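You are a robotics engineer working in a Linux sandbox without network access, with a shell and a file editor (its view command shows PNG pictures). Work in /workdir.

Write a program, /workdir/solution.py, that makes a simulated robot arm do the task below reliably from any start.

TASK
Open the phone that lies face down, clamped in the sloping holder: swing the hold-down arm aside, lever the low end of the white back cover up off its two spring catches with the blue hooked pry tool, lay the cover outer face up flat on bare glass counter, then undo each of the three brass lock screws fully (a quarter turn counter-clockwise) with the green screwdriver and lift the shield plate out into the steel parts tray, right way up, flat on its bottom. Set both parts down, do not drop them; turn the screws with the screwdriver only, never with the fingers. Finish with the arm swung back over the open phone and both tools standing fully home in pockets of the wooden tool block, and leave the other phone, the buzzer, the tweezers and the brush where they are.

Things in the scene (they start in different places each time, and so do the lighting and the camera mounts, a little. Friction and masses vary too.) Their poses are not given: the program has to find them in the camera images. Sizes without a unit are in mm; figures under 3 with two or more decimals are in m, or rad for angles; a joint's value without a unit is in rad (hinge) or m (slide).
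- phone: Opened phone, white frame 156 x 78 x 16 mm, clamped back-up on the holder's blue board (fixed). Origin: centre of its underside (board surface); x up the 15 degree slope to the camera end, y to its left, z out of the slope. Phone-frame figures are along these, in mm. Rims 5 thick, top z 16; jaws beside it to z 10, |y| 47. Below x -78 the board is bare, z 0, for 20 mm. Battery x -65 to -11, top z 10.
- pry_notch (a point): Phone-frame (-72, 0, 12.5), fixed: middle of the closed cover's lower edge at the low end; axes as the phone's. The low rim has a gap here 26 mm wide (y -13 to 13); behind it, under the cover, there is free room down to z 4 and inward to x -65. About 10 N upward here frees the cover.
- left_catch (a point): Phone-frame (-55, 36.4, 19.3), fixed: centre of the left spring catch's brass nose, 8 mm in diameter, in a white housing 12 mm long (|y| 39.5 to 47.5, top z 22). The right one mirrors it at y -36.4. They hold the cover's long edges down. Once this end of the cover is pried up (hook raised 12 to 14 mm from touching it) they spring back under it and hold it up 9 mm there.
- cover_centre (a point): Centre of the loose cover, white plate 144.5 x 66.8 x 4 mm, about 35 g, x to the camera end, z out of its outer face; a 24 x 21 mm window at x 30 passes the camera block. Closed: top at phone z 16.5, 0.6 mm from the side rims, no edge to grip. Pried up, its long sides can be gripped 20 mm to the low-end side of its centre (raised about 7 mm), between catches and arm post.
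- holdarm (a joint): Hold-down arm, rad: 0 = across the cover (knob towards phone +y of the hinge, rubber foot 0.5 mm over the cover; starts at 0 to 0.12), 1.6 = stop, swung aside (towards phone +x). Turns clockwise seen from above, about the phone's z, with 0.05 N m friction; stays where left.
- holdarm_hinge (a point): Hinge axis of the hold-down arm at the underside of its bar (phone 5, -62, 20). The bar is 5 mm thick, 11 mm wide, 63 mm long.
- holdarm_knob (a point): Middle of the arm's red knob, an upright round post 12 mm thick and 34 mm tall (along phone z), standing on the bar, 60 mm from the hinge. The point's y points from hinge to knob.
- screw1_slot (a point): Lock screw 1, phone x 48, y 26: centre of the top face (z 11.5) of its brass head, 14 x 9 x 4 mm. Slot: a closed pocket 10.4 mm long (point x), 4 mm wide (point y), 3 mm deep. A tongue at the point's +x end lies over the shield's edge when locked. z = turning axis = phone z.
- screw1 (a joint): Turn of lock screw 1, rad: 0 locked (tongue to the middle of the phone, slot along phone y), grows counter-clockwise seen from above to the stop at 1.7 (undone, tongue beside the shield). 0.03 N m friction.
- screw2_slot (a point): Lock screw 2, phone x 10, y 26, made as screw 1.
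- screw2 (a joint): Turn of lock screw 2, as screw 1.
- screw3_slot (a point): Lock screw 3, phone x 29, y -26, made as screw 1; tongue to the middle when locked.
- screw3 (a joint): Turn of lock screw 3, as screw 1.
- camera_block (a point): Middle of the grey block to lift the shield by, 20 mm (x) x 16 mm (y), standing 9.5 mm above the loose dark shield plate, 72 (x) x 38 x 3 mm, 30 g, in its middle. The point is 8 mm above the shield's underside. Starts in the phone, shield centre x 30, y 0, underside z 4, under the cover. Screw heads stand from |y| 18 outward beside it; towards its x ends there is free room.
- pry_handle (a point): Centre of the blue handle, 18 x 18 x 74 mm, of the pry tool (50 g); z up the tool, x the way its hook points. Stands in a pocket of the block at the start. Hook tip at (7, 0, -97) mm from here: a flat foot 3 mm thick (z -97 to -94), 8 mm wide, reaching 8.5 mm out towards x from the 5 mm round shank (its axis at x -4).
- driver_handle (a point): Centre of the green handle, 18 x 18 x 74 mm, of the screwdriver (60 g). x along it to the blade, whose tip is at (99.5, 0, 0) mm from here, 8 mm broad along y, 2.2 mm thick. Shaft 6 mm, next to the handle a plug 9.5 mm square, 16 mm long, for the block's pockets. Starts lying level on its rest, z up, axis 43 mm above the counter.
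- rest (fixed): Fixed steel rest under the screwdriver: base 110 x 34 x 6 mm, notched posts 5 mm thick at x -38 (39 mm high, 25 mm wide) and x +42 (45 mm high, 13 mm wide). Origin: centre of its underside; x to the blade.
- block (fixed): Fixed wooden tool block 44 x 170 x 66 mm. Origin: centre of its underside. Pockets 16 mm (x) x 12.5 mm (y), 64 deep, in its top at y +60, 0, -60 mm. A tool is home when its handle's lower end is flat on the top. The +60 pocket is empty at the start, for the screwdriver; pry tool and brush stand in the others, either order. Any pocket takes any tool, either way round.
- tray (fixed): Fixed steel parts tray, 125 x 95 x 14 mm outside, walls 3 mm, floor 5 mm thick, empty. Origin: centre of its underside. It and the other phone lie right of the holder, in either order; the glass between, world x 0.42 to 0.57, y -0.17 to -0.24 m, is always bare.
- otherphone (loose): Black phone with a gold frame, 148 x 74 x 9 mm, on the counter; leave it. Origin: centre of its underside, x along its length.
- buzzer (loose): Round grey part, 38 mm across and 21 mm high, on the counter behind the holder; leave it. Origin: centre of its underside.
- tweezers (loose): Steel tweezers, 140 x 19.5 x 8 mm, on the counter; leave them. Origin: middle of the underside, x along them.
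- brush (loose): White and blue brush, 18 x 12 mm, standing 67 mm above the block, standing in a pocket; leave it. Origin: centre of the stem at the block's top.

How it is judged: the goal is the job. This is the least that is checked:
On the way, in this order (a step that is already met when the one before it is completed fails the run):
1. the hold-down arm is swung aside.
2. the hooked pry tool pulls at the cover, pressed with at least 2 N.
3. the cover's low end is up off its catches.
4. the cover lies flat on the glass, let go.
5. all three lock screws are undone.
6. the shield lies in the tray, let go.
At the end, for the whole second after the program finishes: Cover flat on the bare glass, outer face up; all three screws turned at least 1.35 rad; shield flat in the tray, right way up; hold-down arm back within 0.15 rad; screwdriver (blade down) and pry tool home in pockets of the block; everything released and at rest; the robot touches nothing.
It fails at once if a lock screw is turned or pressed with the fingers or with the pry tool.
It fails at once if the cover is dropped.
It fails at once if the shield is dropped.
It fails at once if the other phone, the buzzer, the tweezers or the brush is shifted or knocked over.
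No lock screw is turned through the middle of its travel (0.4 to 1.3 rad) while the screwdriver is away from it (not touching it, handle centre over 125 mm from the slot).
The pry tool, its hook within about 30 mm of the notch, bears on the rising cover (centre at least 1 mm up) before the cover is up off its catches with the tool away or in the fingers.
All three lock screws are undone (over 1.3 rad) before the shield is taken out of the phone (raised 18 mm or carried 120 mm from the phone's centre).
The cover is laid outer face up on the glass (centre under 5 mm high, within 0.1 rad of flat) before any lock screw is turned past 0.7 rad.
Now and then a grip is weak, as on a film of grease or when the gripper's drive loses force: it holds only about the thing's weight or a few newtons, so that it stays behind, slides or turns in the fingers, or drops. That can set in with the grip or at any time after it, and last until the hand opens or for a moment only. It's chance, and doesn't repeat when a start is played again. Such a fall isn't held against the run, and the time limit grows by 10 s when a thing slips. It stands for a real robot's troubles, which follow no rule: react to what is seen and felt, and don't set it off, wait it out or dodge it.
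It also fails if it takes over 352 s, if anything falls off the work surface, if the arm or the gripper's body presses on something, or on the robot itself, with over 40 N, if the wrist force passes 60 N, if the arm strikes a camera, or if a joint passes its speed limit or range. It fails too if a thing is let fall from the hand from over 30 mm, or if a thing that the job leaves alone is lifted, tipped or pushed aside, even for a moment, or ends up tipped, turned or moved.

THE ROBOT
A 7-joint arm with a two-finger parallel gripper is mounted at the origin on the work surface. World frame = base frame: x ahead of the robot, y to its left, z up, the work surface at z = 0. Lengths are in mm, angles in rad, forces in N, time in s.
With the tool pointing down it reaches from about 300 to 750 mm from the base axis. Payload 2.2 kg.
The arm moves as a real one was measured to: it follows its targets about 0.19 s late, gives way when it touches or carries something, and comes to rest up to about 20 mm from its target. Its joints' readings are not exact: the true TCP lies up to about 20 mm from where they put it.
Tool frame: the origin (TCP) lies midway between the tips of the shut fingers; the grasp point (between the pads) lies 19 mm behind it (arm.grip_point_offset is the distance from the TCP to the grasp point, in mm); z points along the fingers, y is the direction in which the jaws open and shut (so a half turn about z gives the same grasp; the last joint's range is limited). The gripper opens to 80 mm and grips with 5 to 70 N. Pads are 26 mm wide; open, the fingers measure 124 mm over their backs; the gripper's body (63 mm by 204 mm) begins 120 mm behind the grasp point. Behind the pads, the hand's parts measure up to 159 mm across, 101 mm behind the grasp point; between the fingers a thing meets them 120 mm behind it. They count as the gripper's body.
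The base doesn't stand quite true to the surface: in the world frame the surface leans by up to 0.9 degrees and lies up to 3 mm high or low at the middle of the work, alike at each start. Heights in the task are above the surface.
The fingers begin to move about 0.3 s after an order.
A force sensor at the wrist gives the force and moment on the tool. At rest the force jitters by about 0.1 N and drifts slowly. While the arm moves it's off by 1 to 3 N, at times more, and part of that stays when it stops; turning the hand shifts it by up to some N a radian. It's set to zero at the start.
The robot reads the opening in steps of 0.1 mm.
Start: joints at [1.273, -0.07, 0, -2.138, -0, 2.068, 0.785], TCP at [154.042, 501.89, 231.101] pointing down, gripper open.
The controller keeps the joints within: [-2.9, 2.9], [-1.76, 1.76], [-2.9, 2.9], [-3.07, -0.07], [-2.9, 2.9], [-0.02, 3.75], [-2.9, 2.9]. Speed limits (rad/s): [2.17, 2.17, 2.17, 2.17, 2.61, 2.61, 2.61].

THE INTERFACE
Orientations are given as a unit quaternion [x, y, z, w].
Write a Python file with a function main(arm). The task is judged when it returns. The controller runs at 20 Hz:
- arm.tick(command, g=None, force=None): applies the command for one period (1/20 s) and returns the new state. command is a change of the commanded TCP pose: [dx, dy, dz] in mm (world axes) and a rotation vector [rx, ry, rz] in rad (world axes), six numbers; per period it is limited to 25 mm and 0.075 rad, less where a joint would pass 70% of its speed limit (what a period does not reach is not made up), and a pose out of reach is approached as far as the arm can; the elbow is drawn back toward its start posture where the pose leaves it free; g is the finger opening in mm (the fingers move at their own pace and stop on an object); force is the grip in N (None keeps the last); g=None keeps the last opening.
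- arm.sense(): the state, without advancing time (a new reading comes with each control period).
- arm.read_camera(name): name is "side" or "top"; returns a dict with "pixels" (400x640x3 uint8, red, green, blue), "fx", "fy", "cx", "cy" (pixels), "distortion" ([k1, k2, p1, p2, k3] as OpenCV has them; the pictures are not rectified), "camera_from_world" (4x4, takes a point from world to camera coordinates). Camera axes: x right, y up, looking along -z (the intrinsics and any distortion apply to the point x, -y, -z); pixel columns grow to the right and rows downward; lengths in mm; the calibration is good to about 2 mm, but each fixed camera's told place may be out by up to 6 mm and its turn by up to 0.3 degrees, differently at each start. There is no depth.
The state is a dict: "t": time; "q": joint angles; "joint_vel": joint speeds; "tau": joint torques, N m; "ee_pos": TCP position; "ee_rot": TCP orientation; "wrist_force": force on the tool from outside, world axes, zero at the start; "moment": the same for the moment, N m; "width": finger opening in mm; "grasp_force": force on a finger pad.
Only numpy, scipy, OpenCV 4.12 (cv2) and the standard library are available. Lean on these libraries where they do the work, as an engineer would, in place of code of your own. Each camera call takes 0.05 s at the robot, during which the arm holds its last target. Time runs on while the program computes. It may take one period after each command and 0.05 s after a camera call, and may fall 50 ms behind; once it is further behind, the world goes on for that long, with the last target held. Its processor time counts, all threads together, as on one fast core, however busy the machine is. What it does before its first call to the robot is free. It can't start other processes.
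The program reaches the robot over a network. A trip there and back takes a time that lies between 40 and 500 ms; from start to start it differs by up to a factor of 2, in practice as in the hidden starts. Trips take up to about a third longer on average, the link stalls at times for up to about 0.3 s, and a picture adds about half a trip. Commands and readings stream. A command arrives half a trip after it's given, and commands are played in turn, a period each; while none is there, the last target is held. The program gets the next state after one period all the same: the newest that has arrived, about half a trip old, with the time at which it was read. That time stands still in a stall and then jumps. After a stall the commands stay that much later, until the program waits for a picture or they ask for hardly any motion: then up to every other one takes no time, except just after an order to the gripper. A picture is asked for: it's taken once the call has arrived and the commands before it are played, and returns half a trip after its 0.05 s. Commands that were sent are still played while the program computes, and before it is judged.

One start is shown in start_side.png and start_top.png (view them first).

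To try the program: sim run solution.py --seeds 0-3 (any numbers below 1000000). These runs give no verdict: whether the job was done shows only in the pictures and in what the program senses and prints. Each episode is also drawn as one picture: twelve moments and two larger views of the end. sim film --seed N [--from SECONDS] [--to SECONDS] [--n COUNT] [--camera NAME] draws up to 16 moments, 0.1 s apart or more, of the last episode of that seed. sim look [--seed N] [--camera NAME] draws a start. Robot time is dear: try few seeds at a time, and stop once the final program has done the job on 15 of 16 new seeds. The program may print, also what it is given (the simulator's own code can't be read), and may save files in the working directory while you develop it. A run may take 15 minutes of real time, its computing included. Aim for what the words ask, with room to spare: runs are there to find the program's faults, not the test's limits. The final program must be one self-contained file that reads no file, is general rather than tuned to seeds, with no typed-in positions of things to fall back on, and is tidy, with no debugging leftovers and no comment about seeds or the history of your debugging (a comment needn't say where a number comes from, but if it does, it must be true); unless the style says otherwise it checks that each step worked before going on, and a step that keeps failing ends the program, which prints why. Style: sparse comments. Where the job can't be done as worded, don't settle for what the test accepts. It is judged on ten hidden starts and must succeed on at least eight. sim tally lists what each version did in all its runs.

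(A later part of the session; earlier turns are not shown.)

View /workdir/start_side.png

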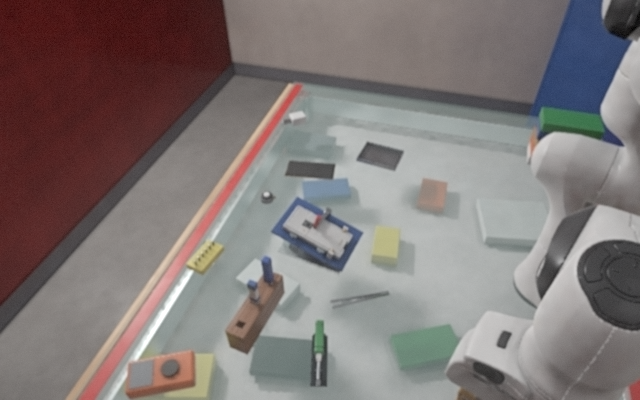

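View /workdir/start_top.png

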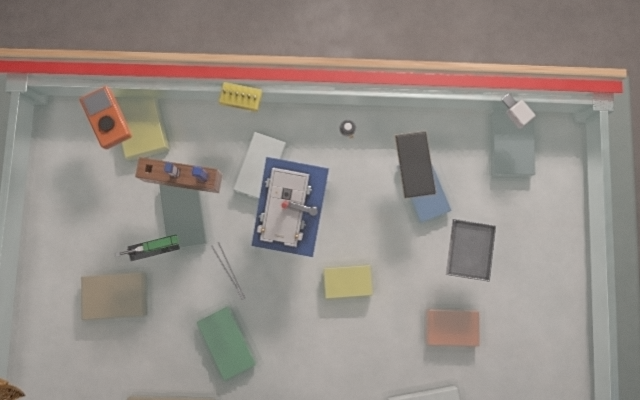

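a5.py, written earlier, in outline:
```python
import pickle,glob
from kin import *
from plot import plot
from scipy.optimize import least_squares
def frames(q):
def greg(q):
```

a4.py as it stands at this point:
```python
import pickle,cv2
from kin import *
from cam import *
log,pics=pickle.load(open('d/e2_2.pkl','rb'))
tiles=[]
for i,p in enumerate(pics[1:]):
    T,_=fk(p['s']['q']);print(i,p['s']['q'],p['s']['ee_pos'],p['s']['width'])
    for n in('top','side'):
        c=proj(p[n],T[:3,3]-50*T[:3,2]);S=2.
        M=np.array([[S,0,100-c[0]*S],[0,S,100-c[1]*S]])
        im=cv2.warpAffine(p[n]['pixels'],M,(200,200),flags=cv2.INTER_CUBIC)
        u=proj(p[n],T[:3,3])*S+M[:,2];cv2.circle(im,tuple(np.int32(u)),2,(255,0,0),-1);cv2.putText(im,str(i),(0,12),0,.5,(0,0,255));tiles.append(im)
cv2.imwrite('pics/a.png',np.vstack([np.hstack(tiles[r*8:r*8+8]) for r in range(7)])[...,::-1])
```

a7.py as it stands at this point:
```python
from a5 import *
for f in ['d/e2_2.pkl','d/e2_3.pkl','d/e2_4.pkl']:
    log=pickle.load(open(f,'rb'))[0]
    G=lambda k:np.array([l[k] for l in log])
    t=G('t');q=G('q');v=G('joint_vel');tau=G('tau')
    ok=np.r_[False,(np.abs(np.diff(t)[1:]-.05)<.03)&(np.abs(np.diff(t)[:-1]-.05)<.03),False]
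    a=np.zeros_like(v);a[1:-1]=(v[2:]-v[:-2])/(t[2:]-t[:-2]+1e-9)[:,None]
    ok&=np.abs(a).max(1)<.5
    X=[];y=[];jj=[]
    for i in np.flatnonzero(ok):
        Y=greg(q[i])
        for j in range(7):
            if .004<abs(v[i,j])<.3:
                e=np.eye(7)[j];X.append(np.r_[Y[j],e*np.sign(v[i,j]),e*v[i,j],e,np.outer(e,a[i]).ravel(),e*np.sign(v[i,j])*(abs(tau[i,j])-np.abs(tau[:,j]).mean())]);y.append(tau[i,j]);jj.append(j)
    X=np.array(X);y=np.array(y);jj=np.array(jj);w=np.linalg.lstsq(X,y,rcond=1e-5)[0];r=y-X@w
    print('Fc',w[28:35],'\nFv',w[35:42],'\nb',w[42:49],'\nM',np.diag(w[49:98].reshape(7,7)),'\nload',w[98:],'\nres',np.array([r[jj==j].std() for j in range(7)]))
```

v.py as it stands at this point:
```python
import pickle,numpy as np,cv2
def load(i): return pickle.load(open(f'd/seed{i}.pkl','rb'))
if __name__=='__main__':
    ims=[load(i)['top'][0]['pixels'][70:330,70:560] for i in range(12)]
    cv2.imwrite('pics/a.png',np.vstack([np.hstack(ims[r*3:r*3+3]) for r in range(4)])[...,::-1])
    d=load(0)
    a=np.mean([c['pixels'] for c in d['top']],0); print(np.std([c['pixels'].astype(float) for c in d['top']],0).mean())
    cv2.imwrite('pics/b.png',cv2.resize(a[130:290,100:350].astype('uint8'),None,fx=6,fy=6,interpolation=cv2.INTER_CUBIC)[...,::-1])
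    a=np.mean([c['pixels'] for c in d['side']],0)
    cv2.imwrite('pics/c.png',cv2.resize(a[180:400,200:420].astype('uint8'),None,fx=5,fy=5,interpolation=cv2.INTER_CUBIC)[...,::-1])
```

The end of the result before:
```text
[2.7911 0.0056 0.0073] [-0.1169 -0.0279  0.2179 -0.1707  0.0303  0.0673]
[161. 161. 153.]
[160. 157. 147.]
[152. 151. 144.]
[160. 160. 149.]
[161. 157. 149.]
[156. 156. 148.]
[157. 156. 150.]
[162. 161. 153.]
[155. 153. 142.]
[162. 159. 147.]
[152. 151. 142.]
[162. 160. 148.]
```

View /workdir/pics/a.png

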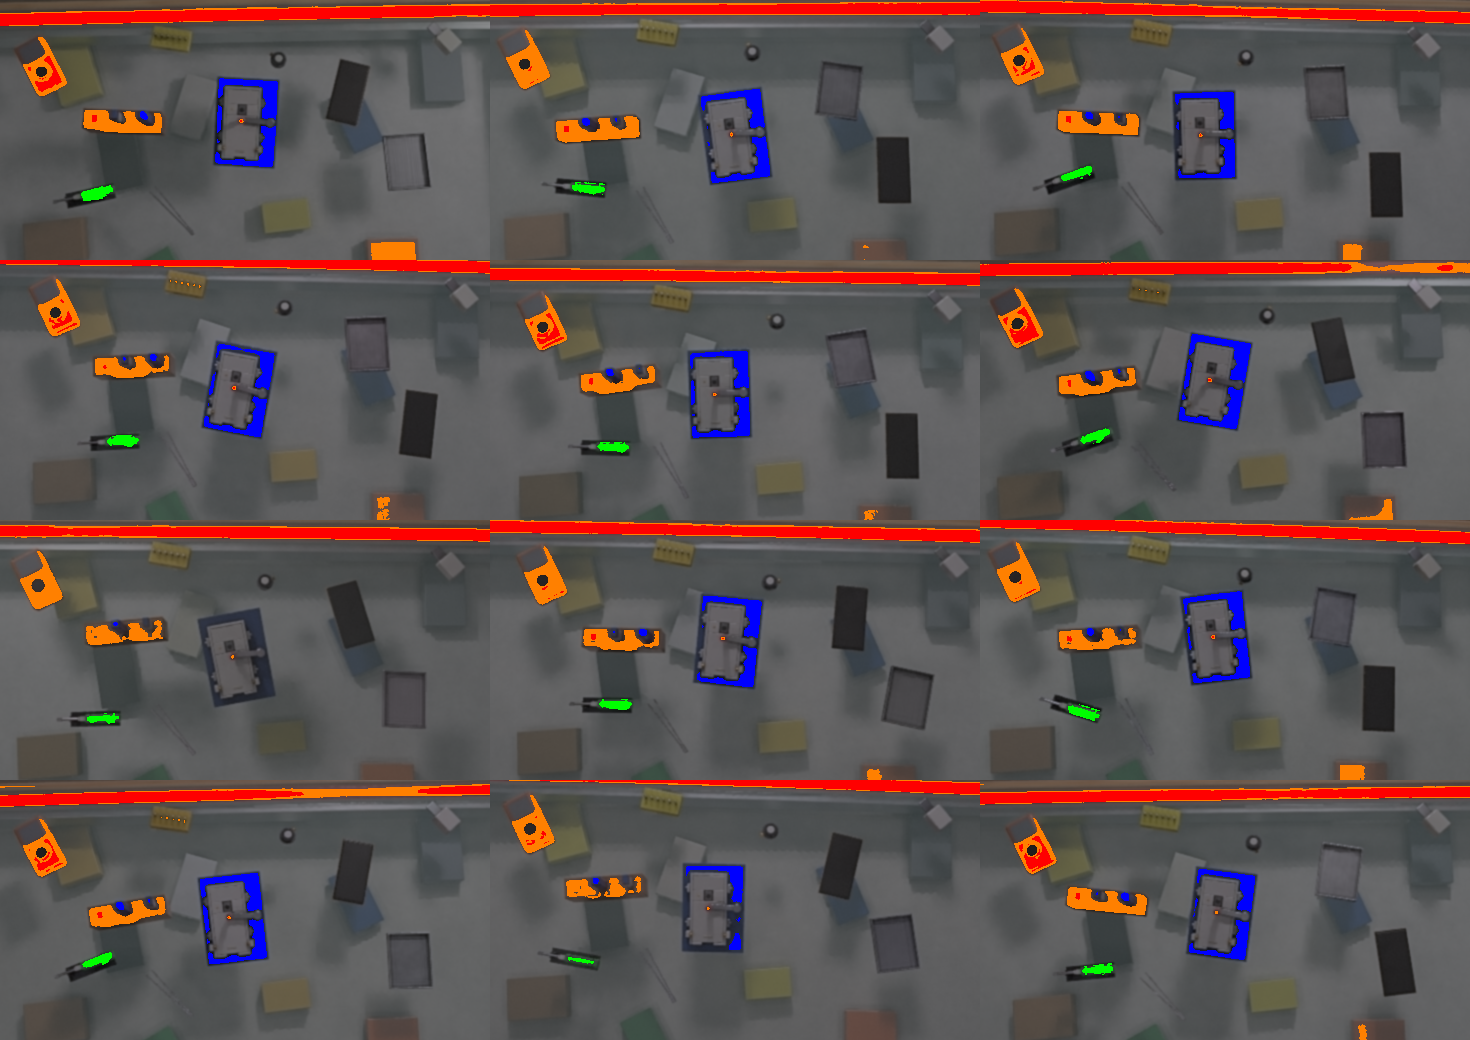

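```bash
cd /workdir; cat > src/b_vision.py <<'E'


# ---------------------------------------------------------------- cameras

# The counter's plane in the arm's frame, measured by touch.
COUNTER = pose((0, 0, 0.1), (0.0073, -0.0056, 0))
BLUE, BROWN, GREEN = np.array([-1, 0, 1.]), np.array([1, -0.6, -0.4]), np.array([-0.6, 1, -0.4])
ORANGE, RED, LIGHT = np.array([1, 0, -1.]), np.array([1, -1, 0.]), np.ones(3) / 3


def box(x, y, z):
    return np.array([[a, b, c] for a in x for b in y for c in z], float)


def bar(length, width, height):
    return box(*[(-s / 2, s / 2) for s in (length, width, height)])


FINGERS = np.array([[x, side * half, z] for x in (-12.2, 12.2) for side in (-1, 1) for z, half in
                    zip((-0.3, -10, -20, -35, -50, -70, -95, -118), (2, 7.4, 13.5, 20.7, 26.4, 32.4, 36.5, 38))])
HAND_BOXES = [((-40, -110, -215), (40, 110, -134)), ((-55, -55, -460), (55, 55, -200))]


class Picture:
    def __init__(self, data, name, hand, fix):
        self.name, self.hand, self.fix = name, hand, fix
        pixels = data['pixels'].astype(np.float32)
        self.pixels = pixels * (160 / np.median(pixels[120:380:4, 200:440:4], (0, 1))).astype(np.float32)
        self.told = np.array(data['camera_from_world'])
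        self.focal, self.centre = np.array([data['fx'], data['fy']]), np.array([data['cx'], data['cy']])
        self.lens = np.array(data['distortion'])

    def view(self):
        d = self.fix[self.name]
        return pose(d[:3], d[3:]) @ self.told

    def eye(self):
        return inv(self.view())[:3, 3]

    def project(self, P):
        X = apply(self.view(), P)
        u = X[..., :2] * (-1, 1) / X[..., 2:]
        r2 = (u * u).sum(-1, keepdims=True)
        return u * (1 + r2 * (self.lens[0] + r2 * (self.lens[1] + r2 * self.lens[4]))) * self.focal + self.centre

    def at_pixels(self, u):
        grid = np.float32(u).reshape(len(u), -1, 2)
        return cv2.remap(self.pixels, grid, None, cv2.INTER_LINEAR, borderMode=cv2.BORDER_REPLICATE
                         ).reshape(u.shape[:-1] + (3,))

    def colours(self, P):
        return self.at_pixels(self.project(P))

    def plan(self, frame, xs, ys):
        """The picture resampled on a grid in the xy plane of a frame."""
        x, y = np.meshgrid(xs, ys, indexing='ij')
        return self.colours(apply(frame, np.stack([x, y, 0 * x], -1)))

    def behind_hand(self, P):
        local = apply(inv(self.hand), P)
        ray = apply(inv(self.hand), self.eye()) - local
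        hidden = np.zeros(len(P), bool)
        for low, high in HAND_BOXES:
            a, b = (low - local) / ray, (high - local) / ray
            hidden |= np.minimum(a, b).max(1).clip(0) < np.maximum(a, b).min(1)
        return hidden

    def outline(self, T, corners, tint, reach_px, keep=None):
        """Points on the silhouette of a convex body, their normals, and where the edge is seen."""
        u = self.project(apply(T, corners))
        hull = cv2.convexHull(np.float32(u), returnPoints=False)[:, 0]
        points, normals = [], []
        for a, b in zip(hull, np.roll(hull, -1)):
            d = u[b] - u[a]
            count = int(norm(d) / 2 + 0.5)
            normal = np.array([d[1], -d[0]]) / norm(d)
            s = (np.arange(count)[:, None] + 0.5) / max(count, 1)
            points.append(corners[a] * (1 - s) + corners[b] * s)
            normals.append(np.tile(normal * np.sign(normal @ (u[a] - u.mean(0))), (count, 1)))
        P, n = np.vstack(points), np.vstack(normals)
        u = self.project(apply(T, P))
        r = np.arange(-reach_px - 3, reach_px + 3.01, 0.25)
        profile = self.at_pixels(u[:, None] + r[:, None] * n[:, None]) @ tint
        slope = -4 * gaussian_filter1d(profile, 2.5, order=1)
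        row, i = np.arange(len(P)), slope[:, 12:-12].argmax(1) + 12
        before, peak, after = slope[row, i - 1], slope[row, i], slope[row, i + 1]
        offset = r[i] + 0.125 * (before - after) / (before - 2 * peak + after - 1e-9)
        good = (peak > 3) & (peak >= before) & (peak >= after) & ~self.behind_hand(apply(T, P))
        good &= (u > 4).all(1) & (u < (635, 395)).all(1)
        if keep:
            good &= keep(P, profile[row, i + 12])
        return P[good], n[good], (u + offset[:, None] * n)[good]


def fit_outlines(parts, sigma, prepare, reaches=(6, 4, 2.5, 2, 2)):
    """Adjusts parameters with the given spreads until the outlines of the parts lie on edges.

    A part is (picture, pose function, corners, tint, filter); prepare installs the parameters.
    """
    z = np.zeros(len(sigma))
    for reach_px in reaches:
        prepare(z * sigma)
        seen = [(pic, where, *pic.outline(where(), corners, tint, reach_px, keep))
                for pic, where, corners, tint, keep in parts]

        def residual(z):
            prepare(z * sigma)
            return np.concatenate([((pic.project(apply(where(), P)) - u) * n).sum(1) for pic, where, P, n, u in seen])

        r = residual(z)
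        J = np.stack([(residual(z + 1e-3 * e) - r) / 1e-3 for e in np.eye(len(z))], 1)
        scale, dz = 0.08 * reach_px ** 2, np.zeros(len(z))
        for _ in range(8):
            w = 1 / (1 + ((r + J @ dz) / scale) ** 2) / min(3 * scale, 1.5) ** 2
            dz = -np.linalg.solve(J.T @ (w[:, None] * J) + np.eye(len(z)), J.T @ (w * r) + z)
        z = z + dz
    r = residual(z)
    return z * sigma, np.split(r, np.cumsum([len(s[2]) for s in seen])[:-1])


def best_match(image, xs, ys, template, size, yaws):
    """Place and yaw at which a pattern, a function of its own x and y, best matches a plan."""
    cell = xs[1] - xs[0]
    best = (-np.inf,)
    for yaw in yaws:
        c, s = np.cos(yaw), np.sin(yaw)
        nx, ny = np.ceil(np.abs([[c, s], [s, c]]) @ size / 2 / cell).astype(int)
        x, y = np.mgrid[-nx:nx + 1, -ny:ny + 1] * cell
        u, v = c * x + s * y, c * y - s * x
        inside = (abs(u) <= size[0] / 2) & (abs(v) <= size[1] / 2)
        pattern = np.float32(template(u, v))
        pattern = (pattern - pattern[inside].mean()) * inside
        pattern /= norm(pattern)
        kernel = np.float32(inside / inside.sum())
        match, mean = cv2.filter2D(image, -1, pattern), cv2.filter2D(image, -1, kernel)
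        spread = np.sqrt(np.maximum(cv2.filter2D(image * image, -1, kernel) - mean ** 2, 0) + 9)
        score = match / spread / np.sqrt(inside.sum())
        i, j = np.unravel_index(score.argmax(), score.shape)
        best = max(best, (score[i, j], xs[i], ys[j], yaw))
    return best[0], np.array(best[1:])


def rectangle(length, width, x0=0, y0=0):
    return lambda x, y: np.clip(np.minimum(length / 2 - abs(x - x0), width / 2 - abs(y - y0)) / 3 + 0.5, 0, 1)
E
cat > c2.py <<'E'
exec(open('src/a_robot.py').read()+open('src/b_vision.py').read())
from v import load
import time
np.set_printoptions(precision=3,suppress=True,linewidth=170)
H=kinematics(START_Q)[0];fix={'top':np.zeros(6),'side':np.zeros(6)}
xs,ys=np.arange(280,780,3.),np.arange(-500,500,3.)
for i in range(14):
    t0=time.process_time();p=Picture(load(i)['top'][0],'top',H,fix);Y=np.arange(-.4,.41,.05)
    pl=lambda h,t:np.float32(p.plan(COUNTER@at(z=h),xs,ys)@t)
    a=best_match(pl(55,BLUE),xs,ys,lambda x,y:rectangle(190,130,0,-10)(x,y)-rectangle(150,80)(x,y),(220,180),Y)
    b=best_match(pl(50,BROWN),xs,ys,rectangle(50,175),(80,205),Y)
    c=best_match(pl(45,GREEN),xs,ys,rectangle(76,20),(100,46),Y+PI/2)
    im=cv2.GaussianBlur(pl(12,LIGHT),(0,0),.6);g=np.float32(np.hypot(*np.gradient(im))).clip(0,25)
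    d=best_match(g,xs,ys,lambda x,y:rectangle(128,98)(x,y)-rectangle(114,84)(x,y),(145,115),Y)
    e=best_match(-pl(9,LIGHT),xs,ys,rectangle(148,74),(170,96),Y)
    print(i,*[f'{k[0]:.2f} {k[1]}' for k in(a,b,c,d,e)],round(time.process_time()-t0,2))
E
python3 c2.py
```

```text
0 0.77 [589.     7.    -0.05] 0.64 [595.  265.   -0.1] 0.91 [445.    319.      1.771] 0.49 [ 499. -356.   -0.] 0.89 [ 658.  -233.    -0.3] 0.82
1 0.78 [562.   -8.    0.1] 0.70 [580.   280.     0.05] 0.91 [454.    295.      1.471] 0.62 [ 670.   -248.     -0.15] 0.96 [ 490. -362.   -0.] 0.79
2 0.75 [565.    40.     0.05] 0.71 [589. 265.  -0.] 0.91 [478.    304.      1.921] 0.53 [ 673.  -242.     0.1] 0.97 [ 466. -377.   -0.] 0.8
3 0.78 [556.    34.    -0.15] 0.71 [601.   259.     0.05] 0.91 [439.    274.      1.621] 0.52 [514.  268.    0.2] 0.97 [ 490.  -377.    -0.1] 0.8
4 0.78 [565.    49.     0.05] 0.70 [592.  262.    0.1] 0.90 [448.    268.      1.571] 0.50 [523.   271.     0.15] 0.95 [ 460. -368.   -0.] 0.79
5 0.79 [586.    19.    -0.15] 0.65 [586.  262.    0.1] 0.90 [472.    265.      1.871] 0.71 [ 454. -362.   -0.] 0.89 [ 658.   -257.      0.15] 0.79
6 0.73 [559.   10.    0.2] 0.75 [613.  244.    0.1] 0.92 [427.    286.      1.621] 0.70 [ 475.   -371.     -0.05] 0.90 [ 664.   -254.      0.25] 0.81
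7 0.76 [589.    34.    -0.05] 0.69 [586. 256.  -0.] 0.91 [448.    262.      1.621] 0.65 [ 481.  -371.    -0.2] 0.91 [ 655.   -245.     -0.05] 0.78
8 0.75 [598.     7.     0.15] 0.72 [589.  253.    0.1] 0.91 [433.    277.      1.321] 0.58 [ 661.   -266.     -0.15] 0.95 [ 478. -368.   -0.] 0.79
9 0.77 [565.   28.    0.1] 0.69 [583.   247.     0.15] 0.92 [484.    313.      1.921] 0.63 [ 466. -371.   -0.] 0.88 [ 670.   -254.     -0.25] 0.77
10 0.79 [553.  40.  -0.] 0.69 [592.  268.    0.1] 0.90 [433.    310.      1.421] 0.66 [ 487.   -377.      0.15] 0.91 [ 661.  -257.    -0.2] 0.77
11 0.78 [562.   25.   -0.1] 0.65 [592.  271.   -0.1] 0.91 [442.    286.      1.671] 0.48 [ 661.  -251.    -0.2] 0.97 [ 454.  -371.     0.1] 0.79
12 0.77 [595.     4.    -0.05] 0.65 [601. 250.  -0.] 0.92 [475.    310.      1.921] 0.47 [ 658.  -257.     0.1] 0.95 [ 466.  -356.    -0.3] 0.78
13 0.75 [595.    40.    -0.15] 0.65 [619.  253.    0.1] 0.90 [481.    295.      1.971] 0.64 [ 466.  -377.     0.1] 0.89 [ 667.   -245.      0.15] 0.77
```

```bash
cd /workdir; cat > c3.py <<'E'
exec(open('src/a_robot.py').read()+open('src/b_vision.py').read())
import pickle,time
np.set_printoptions(precision=2,suppress=True,linewidth=170)
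xs,ys=np.arange(280,780,3.),np.arange(-500,500,3.);tiles=[];tiles2=[]
for f in['d/e2_2.pkl','d/e2_3.pkl','d/e2_4.pkl','d/t1_5.pkl','d/t1_6.pkl']:
    log,pics=pickle.load(open(f,'rb'));fix={'top':np.zeros(6),'side':np.zeros(6)}
    PP=[[Picture(p[n],n,true_kinematics(p['s']['q'])[0],fix) for n in('top','side')] for p in pics if p['s']['width']<2 or p is pics[0]]
    p=PP[0][0];Y=np.arange(-.4,.41,.05);pl=lambda h,t:np.float32(p.plan(COUNTER@at(z=h),xs,ys)@t)
    a=best_match(pl(55,BLUE),xs,ys,lambda x,y:rectangle(190,130,0,-10)(x,y)-rectangle(150,80)(x,y),(220,180),Y)[1]
    b=best_match(pl(50,BROWN),xs,ys,rectangle(50,175),(80,205),Y)[1]
    c=best_match(pl(45,GREEN),xs,ys,rectangle(76,20),(100,46),Y+PI/2)[1]
    X=np.zeros(32)
    def prep(x):X[:]=x;fix['top']=x[:6];fix['side']=x[6:12]
    F=lambda v,z:COUNTER@at(v[0],v[1],z,v[2])
    ph=lambda:F(a+X[12:15],45+X[21])@turn(EY,-np.radians(15))
    bd=lambda:ph()@at(X[22],X[23])@np.diag([1+X[24]/100,1+X[25]/66,1,1])
    bl=lambda:F(b+X[15:18],X[26]);dr=lambda:F(c+X[18:21],43+X[27])
    parts=[]
    for q in PP[0]:
        parts+=[(q,ph,box((-78,78),(-39,39),(0,16)),-BLUE,None),(q,bd,box((-100,100),(-76,56),(-4,0)),BLUE,None),(q,bl,box((-22,22),(-85,85),(0,66)),BROWN,None),(q,dr,bar(74,18,18),GREEN,None)]
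    for pp in PP[1:]:
        for q in pp:parts.append((q,lambda q=q:q.hand,FINGERS,ORANGE,lambda P,o:(P[:,2]>-70)&(o<14)&(o>-22)))
    sig=np.r_[np.tile([4,4,4,.003,.003,.003],2),np.tile([8,8,.05],3),15,4,4,4,4,3,3,1,1,1,1]
    x,r=fit_outlines(parts,sig,prep,(8,8,6,4,2.5,2,2))
    print('cam',x[:12]*np.tile([1,1,1,1e3,1e3,1e3],2),'d',x[12:21],'\n  h,board',x[21:26],'zs',x[26:28],[(len(k),round(float(np.median(k)),2),round(float(np.median(abs(k))),2)) for k in r[:8]])
    for q in PP[0]:
        for z in(0,16):
            im=q.plan(ph()@at(z=z),np.arange(115,-115,-1/2.5),np.arange(70,-90,-1/2.5));
            if z==0:cv2.rectangle(im,(int((70-56-x[23]-x[25])*2.5),int((115-100-x[22]-x[24])*2.5)),(int((70+76-x[23]+x[25])*2.5),int((115+100-x[22]+x[24])*2.5)),(255,0,0))
            else:
                cv2.rectangle(im,(int(31*2.5),int(37*2.5)),(int(109*2.5),int(193*2.5)),(255,0,0));cv2.rectangle(im,(int(62*2.5),int(75*2.5)),(int(78*2.5),int(95*2.5)),(255,0,0))
            tiles.append(im)
cv2.imwrite('pics/a.png',np.vstack([np.hstack(tiles[r*4:r*4+4]) for r in(0,1)]).clip(0,255).astype('uint8')[...,::-1])
E
time python3 c3.py
```

View /workdir/pics/a.png

```text
cam [-0.42  4.12  2.62  2.27  0.66  0.12 -4.35 -2.82 -0.95  0.34  4.33 -0.62] d [-5.72  1.92 -0.02 -5.04 -3.47 -0.01 -8.32  0.82  0.01] 
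  h,board [ 6.69 -1.42 -1.37 -3.51  1.16] zs [-1.63 -1.95] [(67, -0.39, 0.39), (146, -0.01, 0.33), (96, 0.51, 0.51), (44, 0.37, 0.37), (85, -0.59, 0.83), (112, 0.05, 0.29), (90, 0.43, 0.48), (36, 0.55, 0.58)]
cam [ 1.65  0.94  2.86  0.23 -1.17  0.25 -1.66 -1.43  2.13  3.07 -1.48 -0.64] d [-0.94 -0.12 -0.01  0.66  2.04  0.03 -2.21  6.08  0.03] 
  h,board [ 4.54 -0.7   4.6  -2.82  1.37] zs [-1.64 -1.55] [(60, -0.54, 0.54), (150, -0.0, 0.35), (87, 0.3, 0.31), (43, 0.1, 0.19), (81, -0.34, 0.39), (120, 0.02, 0.23), (65, 0.57, 0.64), (36, 0.7, 0.7)]
cam [-0.31 -1.15 -2.69 -2.45 -0.31 -3.82  0.58  0.18 -5.11 -3.17  0.9   2.3 ] d [ 4.66  2.87 -0.01  8.08 -0.28  0.05  3.58  2.99  0.01] 
  h,board [ 6.96 -0.33 -1.67 -3.06  1.24] zs [-2.68 -1.54] [(74, -0.38, 0.41), (149, -0.08, 0.36), (91, 0.22, 0.24), (44, 0.23, 0.26), (83, -0.64, 0.84), (120, 0.13, 0.32), (87, 0.24, 0.34), (36, 0.98, 0.98)]
cam [-0.17 -0.02 -0.96  0.51 -0.23 -0.71  1.67  0.24 -1.95 -0.24  2.12  0.3 ] d [-1.23  5.43 -0.03  0.78 -0.23  0.02 -3.39  4.05  0.01] 
  h,board [ 6.79  0.05 -1.53 -3.88  1.17] zs [-1.25 -1.06] [(78, -0.68, 0.68), (150, 0.04, 0.38), (91, 0.36, 0.37), (45, 0.39, 0.39), (85, -0.22, 0.63), (113, -0.01, 0.31), (69, 0.31, 0.56), (34, 0.2, 0.27)]
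cam [ 0.01 -1.2  -0.48 -0.71 -0.58  1.58 -1.58 -0.86  1.39 -0.07 -0.63 -3.65] d [ 1.97  4.5  -0.    5.18  0.57  0.01  2.55  2.83 -0.01] 
  h,board [ 6.97 -1.39 -0.86 -3.16  1.62] zs [-1.03 -0.97] [(63, -0.35, 0.37), (146, 0.01, 0.4), (90, 0.29, 0.3), (43, 0.35, 0.39), (82, -0.61, 0.88), (107, -0.05, 0.27), (90, 0.46, 0.52), (40, 0.46, 0.46)]

real	0m7.267s
user	0m9.571s
sys	0m0.445s
```

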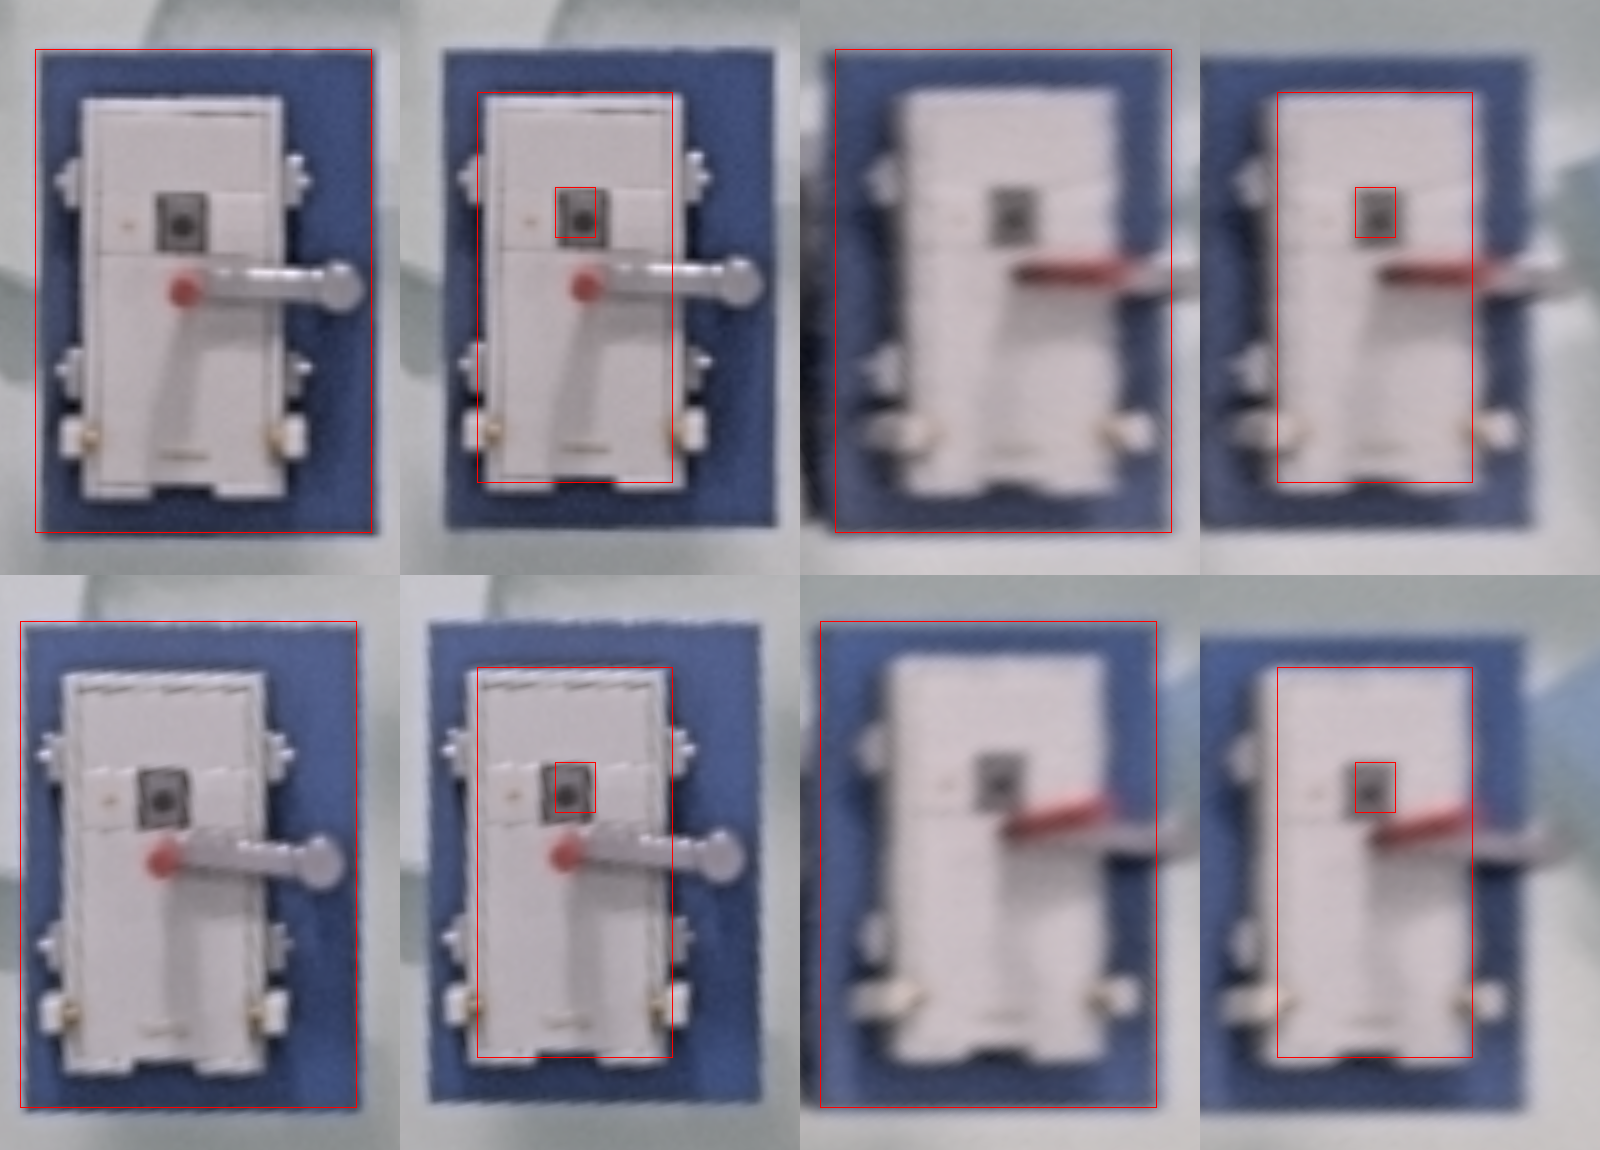

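```bash
cd /workdir; sed -i 's/(q,ph,box((-78,78),(-39,39),(0,16)),-BLUE,None)/(q,ph,box((-78,78),(-39,39),(16,)),LIGHT,lambda P,o:(abs(P[:,0])>66)|(abs(P[:,0]+8)<10)\&(P[:,1]>0)|(abs(P[:,0]-22)<10))/; s/(-4,0)),BLUE/(-4,0)),-LIGHT/; s/(0,66)),BROWN/(0,66)),-EZ/; s/45+X\[21\]/52+X[21]/' c3.py; python3 c3.py
```

View /workdir/pics/a.png

```text
cam [-0.31  5.22  2.38  1.06  0.79  0.17 -3.37 -3.45 -2.08  0.86  5.52 -1.41] d [-5.44 -0.61 -0.01 -5.27 -2.8  -0.02 -7.91  0.69  0.01] 
  h,board [-4.39 -1.94 -0.49 -2.72  1.36] zs [-2.36 -1.72] [(60, -0.06, 0.2), (150, -0.03, 0.09), (105, 0.24, 0.24), (44, 0.38, 0.38), (45, -0.35, 0.39), (96, 0.08, 0.14), (101, 0.43, 0.45), (35, 0.71, 0.76)]
cam [ 1.54  2.16  2.5  -1.17 -1.23  0.27 -0.56 -2.23  0.91  3.78 -0.13 -1.44] d [-0.18  3.87 -0.01  0.66  2.23  0.03 -1.73  6.12  0.04] 
  h,board [-3.03 -2.08 -0.47 -2.88  1.38] zs [-2.35 -1.45] [(59, -0.1, 0.21), (150, -0.01, 0.1), (104, 0.22, 0.22), (43, 0.12, 0.22), (46, -0.46, 0.68), (93, 0.04, 0.12), (103, 0.38, 0.38), (37, 0.57, 0.57)]
cam [ 0.01 -0.64 -3.2  -3.13  0.05 -4.09  1.11 -0.66 -5.98 -2.34  1.56  1.95] d [ 5.54  0.03 -0.01  7.73 -0.48  0.05  3.76  2.96  0.01] 
  h,board [-3.95 -1.59 -0.47 -2.66  1.34] zs [-2.47 -1.67] [(60, -0.15, 0.22), (149, -0.02, 0.11), (104, 0.23, 0.28), (44, 0.25, 0.26), (46, -0.23, 0.27), (94, 0.02, 0.1), (98, 0.25, 0.26), (37, 0.86, 0.86)]
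cam [ 0.64 -0.28  1.76 -0.47 -0.35 -3.32  1.37 -0.31 -3.49  0.04  1.94  1.3 ] d [-0.29  3.32 -0.03  1.46  0.19  0.02 -2.94  4.03  0.01] 
  h,board [-2.24 -0.83 -0.29 -3.07  1.  ] zs [-1.66 -0.96] [(55, -0.16, 0.19), (152, -0.02, 0.08), (103, 0.19, 0.23), (45, 0.42, 0.42), (43, -0.48, 0.52), (111, 0.04, 0.18), (97, 0.32, 0.34), (34, 0.12, 0.36)]
cam [-0.21 -1.42 -0.51 -1.13 -0.48  0.59 -1.42 -1.37  0.13  0.13 -0.35 -3.56] d [ 2.99  1.37 -0.    5.42  0.47  0.01  2.83  2.53 -0.  ] 
  h,board [-2.76 -1.83  0.01 -2.39  1.58] zs [-2.05 -1.46] [(61, -0.23, 0.29), (153, 0.0, 0.07), (106, 0.14, 0.17), (44, 0.33, 0.33), (32, -0.49, 0.67), (110, 0.01, 0.14), (100, 0.29, 0.3), (40, 0.56, 0.56)]
```

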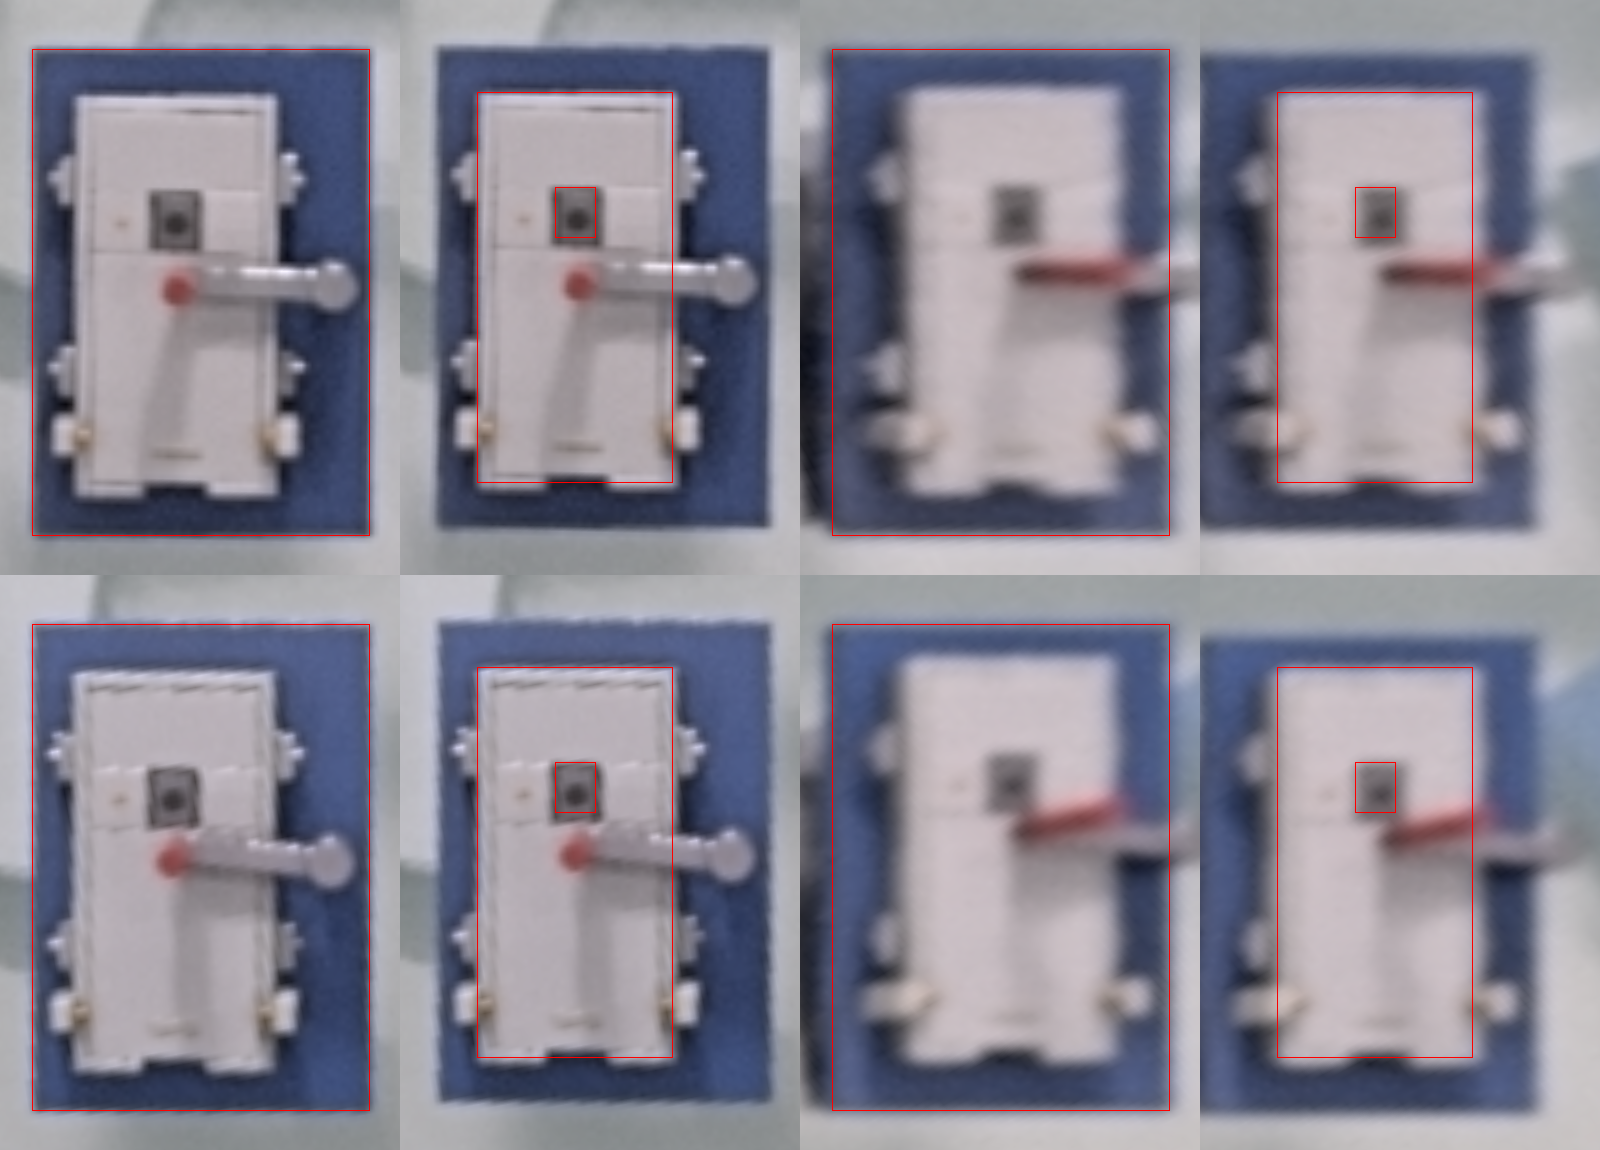

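```bash
cd /workdir; python3 - <<'E'
s=open('src/b_vision.py').read()
s=s.replace("profile = self.at_pixels(u[:, None] + r[:, None] * n[:, None]) @ tint","profile = 100 * (self.at_pixels(u[:, None] + r[:, None] * n[:, None]) / 160) ** 2.2 @ tint")
s=s.replace("(peak > 3)","(peak > 2)")
open('src/b_vision.py','w').write(s)
E
cat > c4.py <<'E'
exec(open('src/a_robot.py').read()+open('src/b_vision.py').read())
import pickle,sys,glob
from a5 import greg
gw=np.load('d/gw.npy')
np.set_printoptions(precision=2,suppress=True,linewidth=190)
xs,ys=np.arange(280,780,3.),np.arange(-500,500,3.)
files=['d/e2_2.pkl','d/e2_3.pkl','d/e2_4.pkl','d/t1_5.pkl','d/t1_6.pkl']+glob.glob('d/cal_*.pkl')
FLEX=float(sys.argv[1])
G=np.zeros(40);sigG=np.r_[0,[.01]*6, 0,[FLEX]*5,0, [1]*6,1,2, 3, 2,.003,.003, .5,.5, 0,0, [.002,.004]*2, 1,1,1,0]
PZ=np.array([0,-10,-20,-35,-50,-70,-95,-118.]);PW=np.array([2, 7.4, 13.5, 20.7, 26.4, 32.4, 36.5, 38])
def fing(G):
    w=PW+np.r_[0,G[15:20],0,0];return np.array([[x*(12.2+G[20]),s*w[i],PZ[i]+G[21]] for x in(-1,1) for s in(-1,1) for i in range(8)])
def counter(G):return COUNTER@pose((500,0,G[23]),(G[24],G[25],0))@at(-500)
def hand(q,tg,G):return kinematics(q+JOINT_OFFSET+G[:7]+G[7:14]*tg)[0]
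def objs(G,X,init):
    F=lambda v,z:counter(G)@at(v[0],v[1],z,v[2]);a=init+X[12:21]
    return [(F(a[:3],49+G[22])@turn(EY,-np.radians(15)),box((-98-G[26],98+G[26]),(-78-G[27],58+G[27]),(-4-G[36],0))),(F(a[3:6],0),box((-22,22),(-85,85),(0,66))),(F(a[6:9],43),bar(74+G[34],18+G[35],18+G[35]))]
runs=[];touch=[]
for f in files:
    log,pics=pickle.load(open(f,'rb'));fix={'top':np.zeros(6),'side':np.zeros(6)};V=[]
    for k,p in enumerate(pics):
        if p['s']['width']<2 or k==0:
            for n in('top','side'):
                q=p['s']['q'];P=Picture(p[n],n,true_kinematics(q)[0],fix);P.f0=P.focal;P.l0=P.lens;V.append(dict(P=P,q=q,tg=greg(q)@gw,scene=k==0,k=k))
    for i in range(1,len(log)):
        if log[i]['tag']=='lift' and log[i-1]['tag']=='touch':touch.append((log[i-1]['q'],greg(log[i-1]['q'])@gw))
    p=V[0]['P'];Y=np.arange(-.4,.41,.05);pl=lambda h,t:np.float32(p.plan(COUNTER@at(z=h),xs,ys)@t)
    init=np.r_[best_match(pl(55,BLUE),xs,ys,lambda x,y:rectangle(190,130,0,-10)(x,y)-rectangle(150,80)(x,y),(220,180),Y)[1],best_match(pl(50,BROWN),xs,ys,rectangle(50,175),(80,205),Y)[1],best_match(pl(45,GREEN),xs,ys,rectangle(76,20),(100,46),Y+PI/2)[1]]
    runs.append(dict(V=V,fix=fix,init=init))
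sigX=np.r_[np.tile([3.5,3.5,3.5,.003,.003,.003],2),np.tile([8,8,.05],3)];sig=np.r_[sigG[:38],np.tile(sigX,len(runs))]
def items(z,only=None):
    x=z*sig;G=x[:38];out=[]
    for k,r in enumerate(runs):
        if only is not None and k!=only:out+= [None]*sum(3 if v['scene'] else 1 for v in r['V']);continue
        X=x[38+21*k:59+21*k];r['fix']['top']=X[:6];r['fix']['side']=X[6:12];O=objs(G,X,r['init'])
        for v in r['V']:
            c=v['P'].name=='side';v['P'].focal=v['P'].f0*(1+G[30+2*c]);v['P'].lens=v['P'].l0+np.r_[G[31+2*c],0,0,0,0]
            if v['scene']:out+=[(v,T,C,t,None) for (T,C),t in zip(O,(-LIGHT,-EZ,GREEN))]
            else:out.append((v,hand(v['q'],v['tg'],G),fing(G),ORANGE,lambda P,o:(P[:,2]>-70)&(o<20)&(o>-25)))
    return out
z=np.zeros(len(sig))
for reach_px in(8,6,4,2.5,2,2):
    M=[]
    for v,T,C,t,keep in items(z):
        P,n,u=v['P'].outline(T,C,t,reach_px,keep)
        if len(P)<14:P,n,u=P[:0],n[:0],u[:0]
        B=np.zeros((len(P),len(C)))
        if len(P):
            I,Jx=np.triu_indices(len(C),1);d=C[Jx]-C[I];s=(((P[:,None]-C[I])*d).sum(2)/(d*d).sum(1)).clip(0,1);e=norm(C[I]+s[...,None]*d-P[:,None],axis=2)+1e-9*norm(d,axis=1);b=e.argmin(1);r_=np.arange(len(P));B[r_,I[b]]=1-s[r_,b];B[r_,Jx[b]]=s[r_,b]
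        M.append((B,n,u))
    def res(z,only=None,base=None):
        o=[base[i] if it is None else ((it[0]['P'].project(apply(it[1],B@it[2]))-u)*n).sum(1) for i,(it,(B,n,u)) in enumerate(zip(items(z,only),M))]
        G=(z*sig)[:38];o.append(np.array([(apply(inv(counter(G))@hand(q,tg,G),[[13,0,0],[-13,0,0]])[:,2].min()+.15)*4 for q,tg in touch]));return o
    base=res(z);r=np.concatenate(base)
    J=np.stack([(np.concatenate(res(z+1e-3*e,None if i<38 else (i-38)//21,base))-r)/1e-3 for i,e in enumerate(np.eye(len(z)))],1);sc=.08*reach_px**2;dz=0*z
    for _ in range(10):
        w=1/(1+((r+J@dz)/sc)**2)/min(3*sc,1.5)**2;w[-len(touch):]=1;H=J.T@(w[:,None]*J)+np.eye(len(z));dz=-np.linalg.solve(H,J.T@(w*r)+z)
    z=z+dz
x=z*sig;sd=np.sqrt(np.diag(inv(H)))*sig;R=res(z);G=x
print('mad',1.48*np.median(abs(np.concatenate(R))),'\noff',(G[:7]+JOINT_OFFSET)*1e3,sd[:7]*1e3,'\nflex',G[7:14]*1e3,sd[7:14]*1e3,'\nshape',PW[1:6]+G[15:20],12.2+G[20],G[21],sd[21],'\nholder',49+G[22],sd[22],'board',G[26:28],G[36],'handle',G[34:36],'\ncounter',counter(G)[:3,3],Rotation.from_matrix(counter(G)[:3,:3]).as_rotvec()*1e3,'intr',G[30:34]*1e3,sd[30:34]*1e3,'\ntouch',R[-1]/4)
print(x[38:].reshape(-1,21)[:,:12]*np.tile([1,1,1,1e3,1e3,1e3],2))
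sh=[]
for it,m,r in zip(items(z),M,R):
    if len(r):
        n=np.c_[m[1],np.ones(len(r))*it[0]['scene']];w=abs(r)<1.2;s=np.linalg.solve(n[w].T@n[w]+np.eye(3),n[w].T@r[w])
        if it[0]['scene']:print(it[0]['P'].name[0],s,end=' ' if it[3] is not GREEN or it[0]['P'].name=='top' else '\n')
        else:sh.append(s[:2])
print('finger view rms',np.std(sh,0))
E
time python3 c4.py 0 & python3 c4.py 2e-4 > o2; wait; cat o2
```

```text
mad 0.2676131386235677 
off [  0.     7.31   5.61  -0.07  30.76 -13.58  10.18] [0.   0.69 0.87 0.75 0.7  0.83 4.35] 
flex [0. 0. 0. 0. 0. 0. 0.] [0. 0. 0. 0. 0. 0. 0.] 
shape [ 7.4  14.21 21.1  27.11 33.78] 13.871000249035148 1.1912954628331742 0.33872066593518585 
holder 52.491949305921096 0.502604569714914 board [-0.42 -0.28] 1.410529927044724 handle [-0.59 -2.28] 
counter [0.   0.   0.06] [ 7.38 -5.4   0.  ] intr [-0.82  1.99 -2.43 -3.7 ] [1.26 3.01 1.28 3.76] 
touch [-0.06  0.04  0.26 -0.07  0.04  0.01 -0.24 -0.05 -0.06]
[[-0.27  3.13  1.58  2.46  0.49  0.13 -2.7  -1.66 -0.47 -3.04  6.15 -1.02]
 [ 1.94  0.36  1.52 -0.14 -1.2   0.84  1.22 -3.9   1.17  2.75  1.42 -1.49]
 [-0.15 -2.82 -4.07 -1.79 -0.43 -3.54  2.72  0.78 -4.75 -5.89  2.91  1.91]
 [ 0.34 -0.75 -1.59 -1.51  0.32 -3.66 -0.14 -0.49 -2.82 -2.2  -0.58  0.29]
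 [ 0.35 -1.21  1.6  -1.84 -1.04  2.34 -1.08 -1.17  2.51 -0.99 -0.63 -2.05]]
t [-0.   -0.01  0.01] t [ 0.11 -0.02  0.02] t [ 0.14 -0.09  0.31] s [-0.    0.    0.02] s [-0.03  0.12  0.09] s [-0.17  0.17 -0.17]
t [0.04 0.   0.06] t [0.2  0.02 0.09] t [ 0.23 -0.24  0.16] s [-0.07  0.11 -0.08] s [-0.09  0.06  0.12] s [0.2  0.19 0.  ]
t [-0.   -0.02  0.05] t [0.3  0.05 0.09] t [ 0.38 -0.32  0.27] s [ 0.   -0.05 -0.07] s [-0.1   0.07  0.12] s [0.27 0.11 0.2 ]
t [-0.01 -0.04  0.03] t [0.21 0.04 0.01] t [-0.02  0.27  0.46] s [ 0.07 -0.    0.02] s [-0.04  0.04  0.09] s [0.05 0.24 0.13]
t [ 0.01  0.03 -0.01] t [-0.14 -0.03  0.03] t [-0.   -0.13  0.1 ] s [-0.09 -0.11 -0.15] s [ 0.08 -0.07 -0.01] s [ 0.11 -0.02  0.42]
finger view rms [0.3  0.27]
mad 0.27085049337391576 
off [  0.     5.83   5.72  -0.78  30.77 -12.93   9.8 ] [0.   1.14 0.89 2.1  0.77 0.95 4.4 ] 
flex [ 0.   -0.03  0.02  0.02 -0.04 -0.09  0.  ] [0.   0.02 0.06 0.11 0.2  0.19 0.  ] 
shape [ 7.4  14.13 21.33 26.4  34.02] 13.869023608583696 1.3251859883196617 0.34472288882372504 
holder 52.46295986109951 0.5059365540274899 board [-0.41 -0.27] 1.3643513943572152 handle [-0.6  -2.27] 
counter [-0.   -0.    0.56] [ 7.21 -4.4   0.  ] intr [-0.74  1.36 -2.59 -3.66] [1.28 3.21 1.3  3.76] 
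touch [-0.03  0.03  0.21 -0.01  0.02 -0.01 -0.21 -0.06 -0.08]
[[-0.07  3.02  1.54  2.55  0.57  0.13 -2.59 -2.04 -0.32 -2.61  6.2  -1.21]
 [ 2.15  0.18  1.36 -0.02 -1.07  0.8   1.39 -4.21  1.38  3.11  1.5  -1.69]
 [-0.05 -3.02 -4.09 -1.62 -0.4  -3.51  2.95  0.52 -4.53 -5.56  3.07  1.77]
 [ 0.39 -0.86 -1.69 -1.43  0.38 -3.6   0.01 -0.59 -2.65 -2.07 -0.49  0.16]
 [ 0.37 -1.24  1.53 -1.81 -1.07  2.27 -1.06 -1.22  2.45 -0.89 -0.66 -2.35]]
t [-0.   -0.01  0.01] t [ 0.12 -0.02  0.03] t [ 0.16 -0.08  0.31] s [-0.01  0.    0.02] s [-0.04  0.14  0.09] s [-0.21  0.16 -0.19]
t [0.04 0.   0.05] t [0.25 0.02 0.1 ] t [ 0.2  -0.24  0.17] s [-0.07  0.1  -0.08] s [-0.08  0.08  0.11] s [0.2  0.2  0.01]
t [-0.   -0.02  0.05] t [0.32 0.04 0.1 ] t [ 0.37 -0.33  0.27] s [ 0.   -0.05 -0.07] s [-0.1   0.08  0.13] s [0.28 0.11 0.2 ]
t [-0.01 -0.04  0.03] t [0.21 0.04 0.02] t [-0.03  0.27  0.46] s [ 0.07 -0.01  0.02] s [-0.05  0.05  0.09] s [0.05 0.23 0.13]
t [ 0.01  0.03 -0.01] t [-0.14 -0.03  0.03] t [-0.02 -0.12  0.11] s [-0.09 -0.09 -0.14] s [ 0.08 -0.07 -0.01] s [ 0.12 -0.03  0.45]
finger view rms [0.29 0.27]

real	0m20.592s
user	0m23.605s
sys	0m0.750s
```

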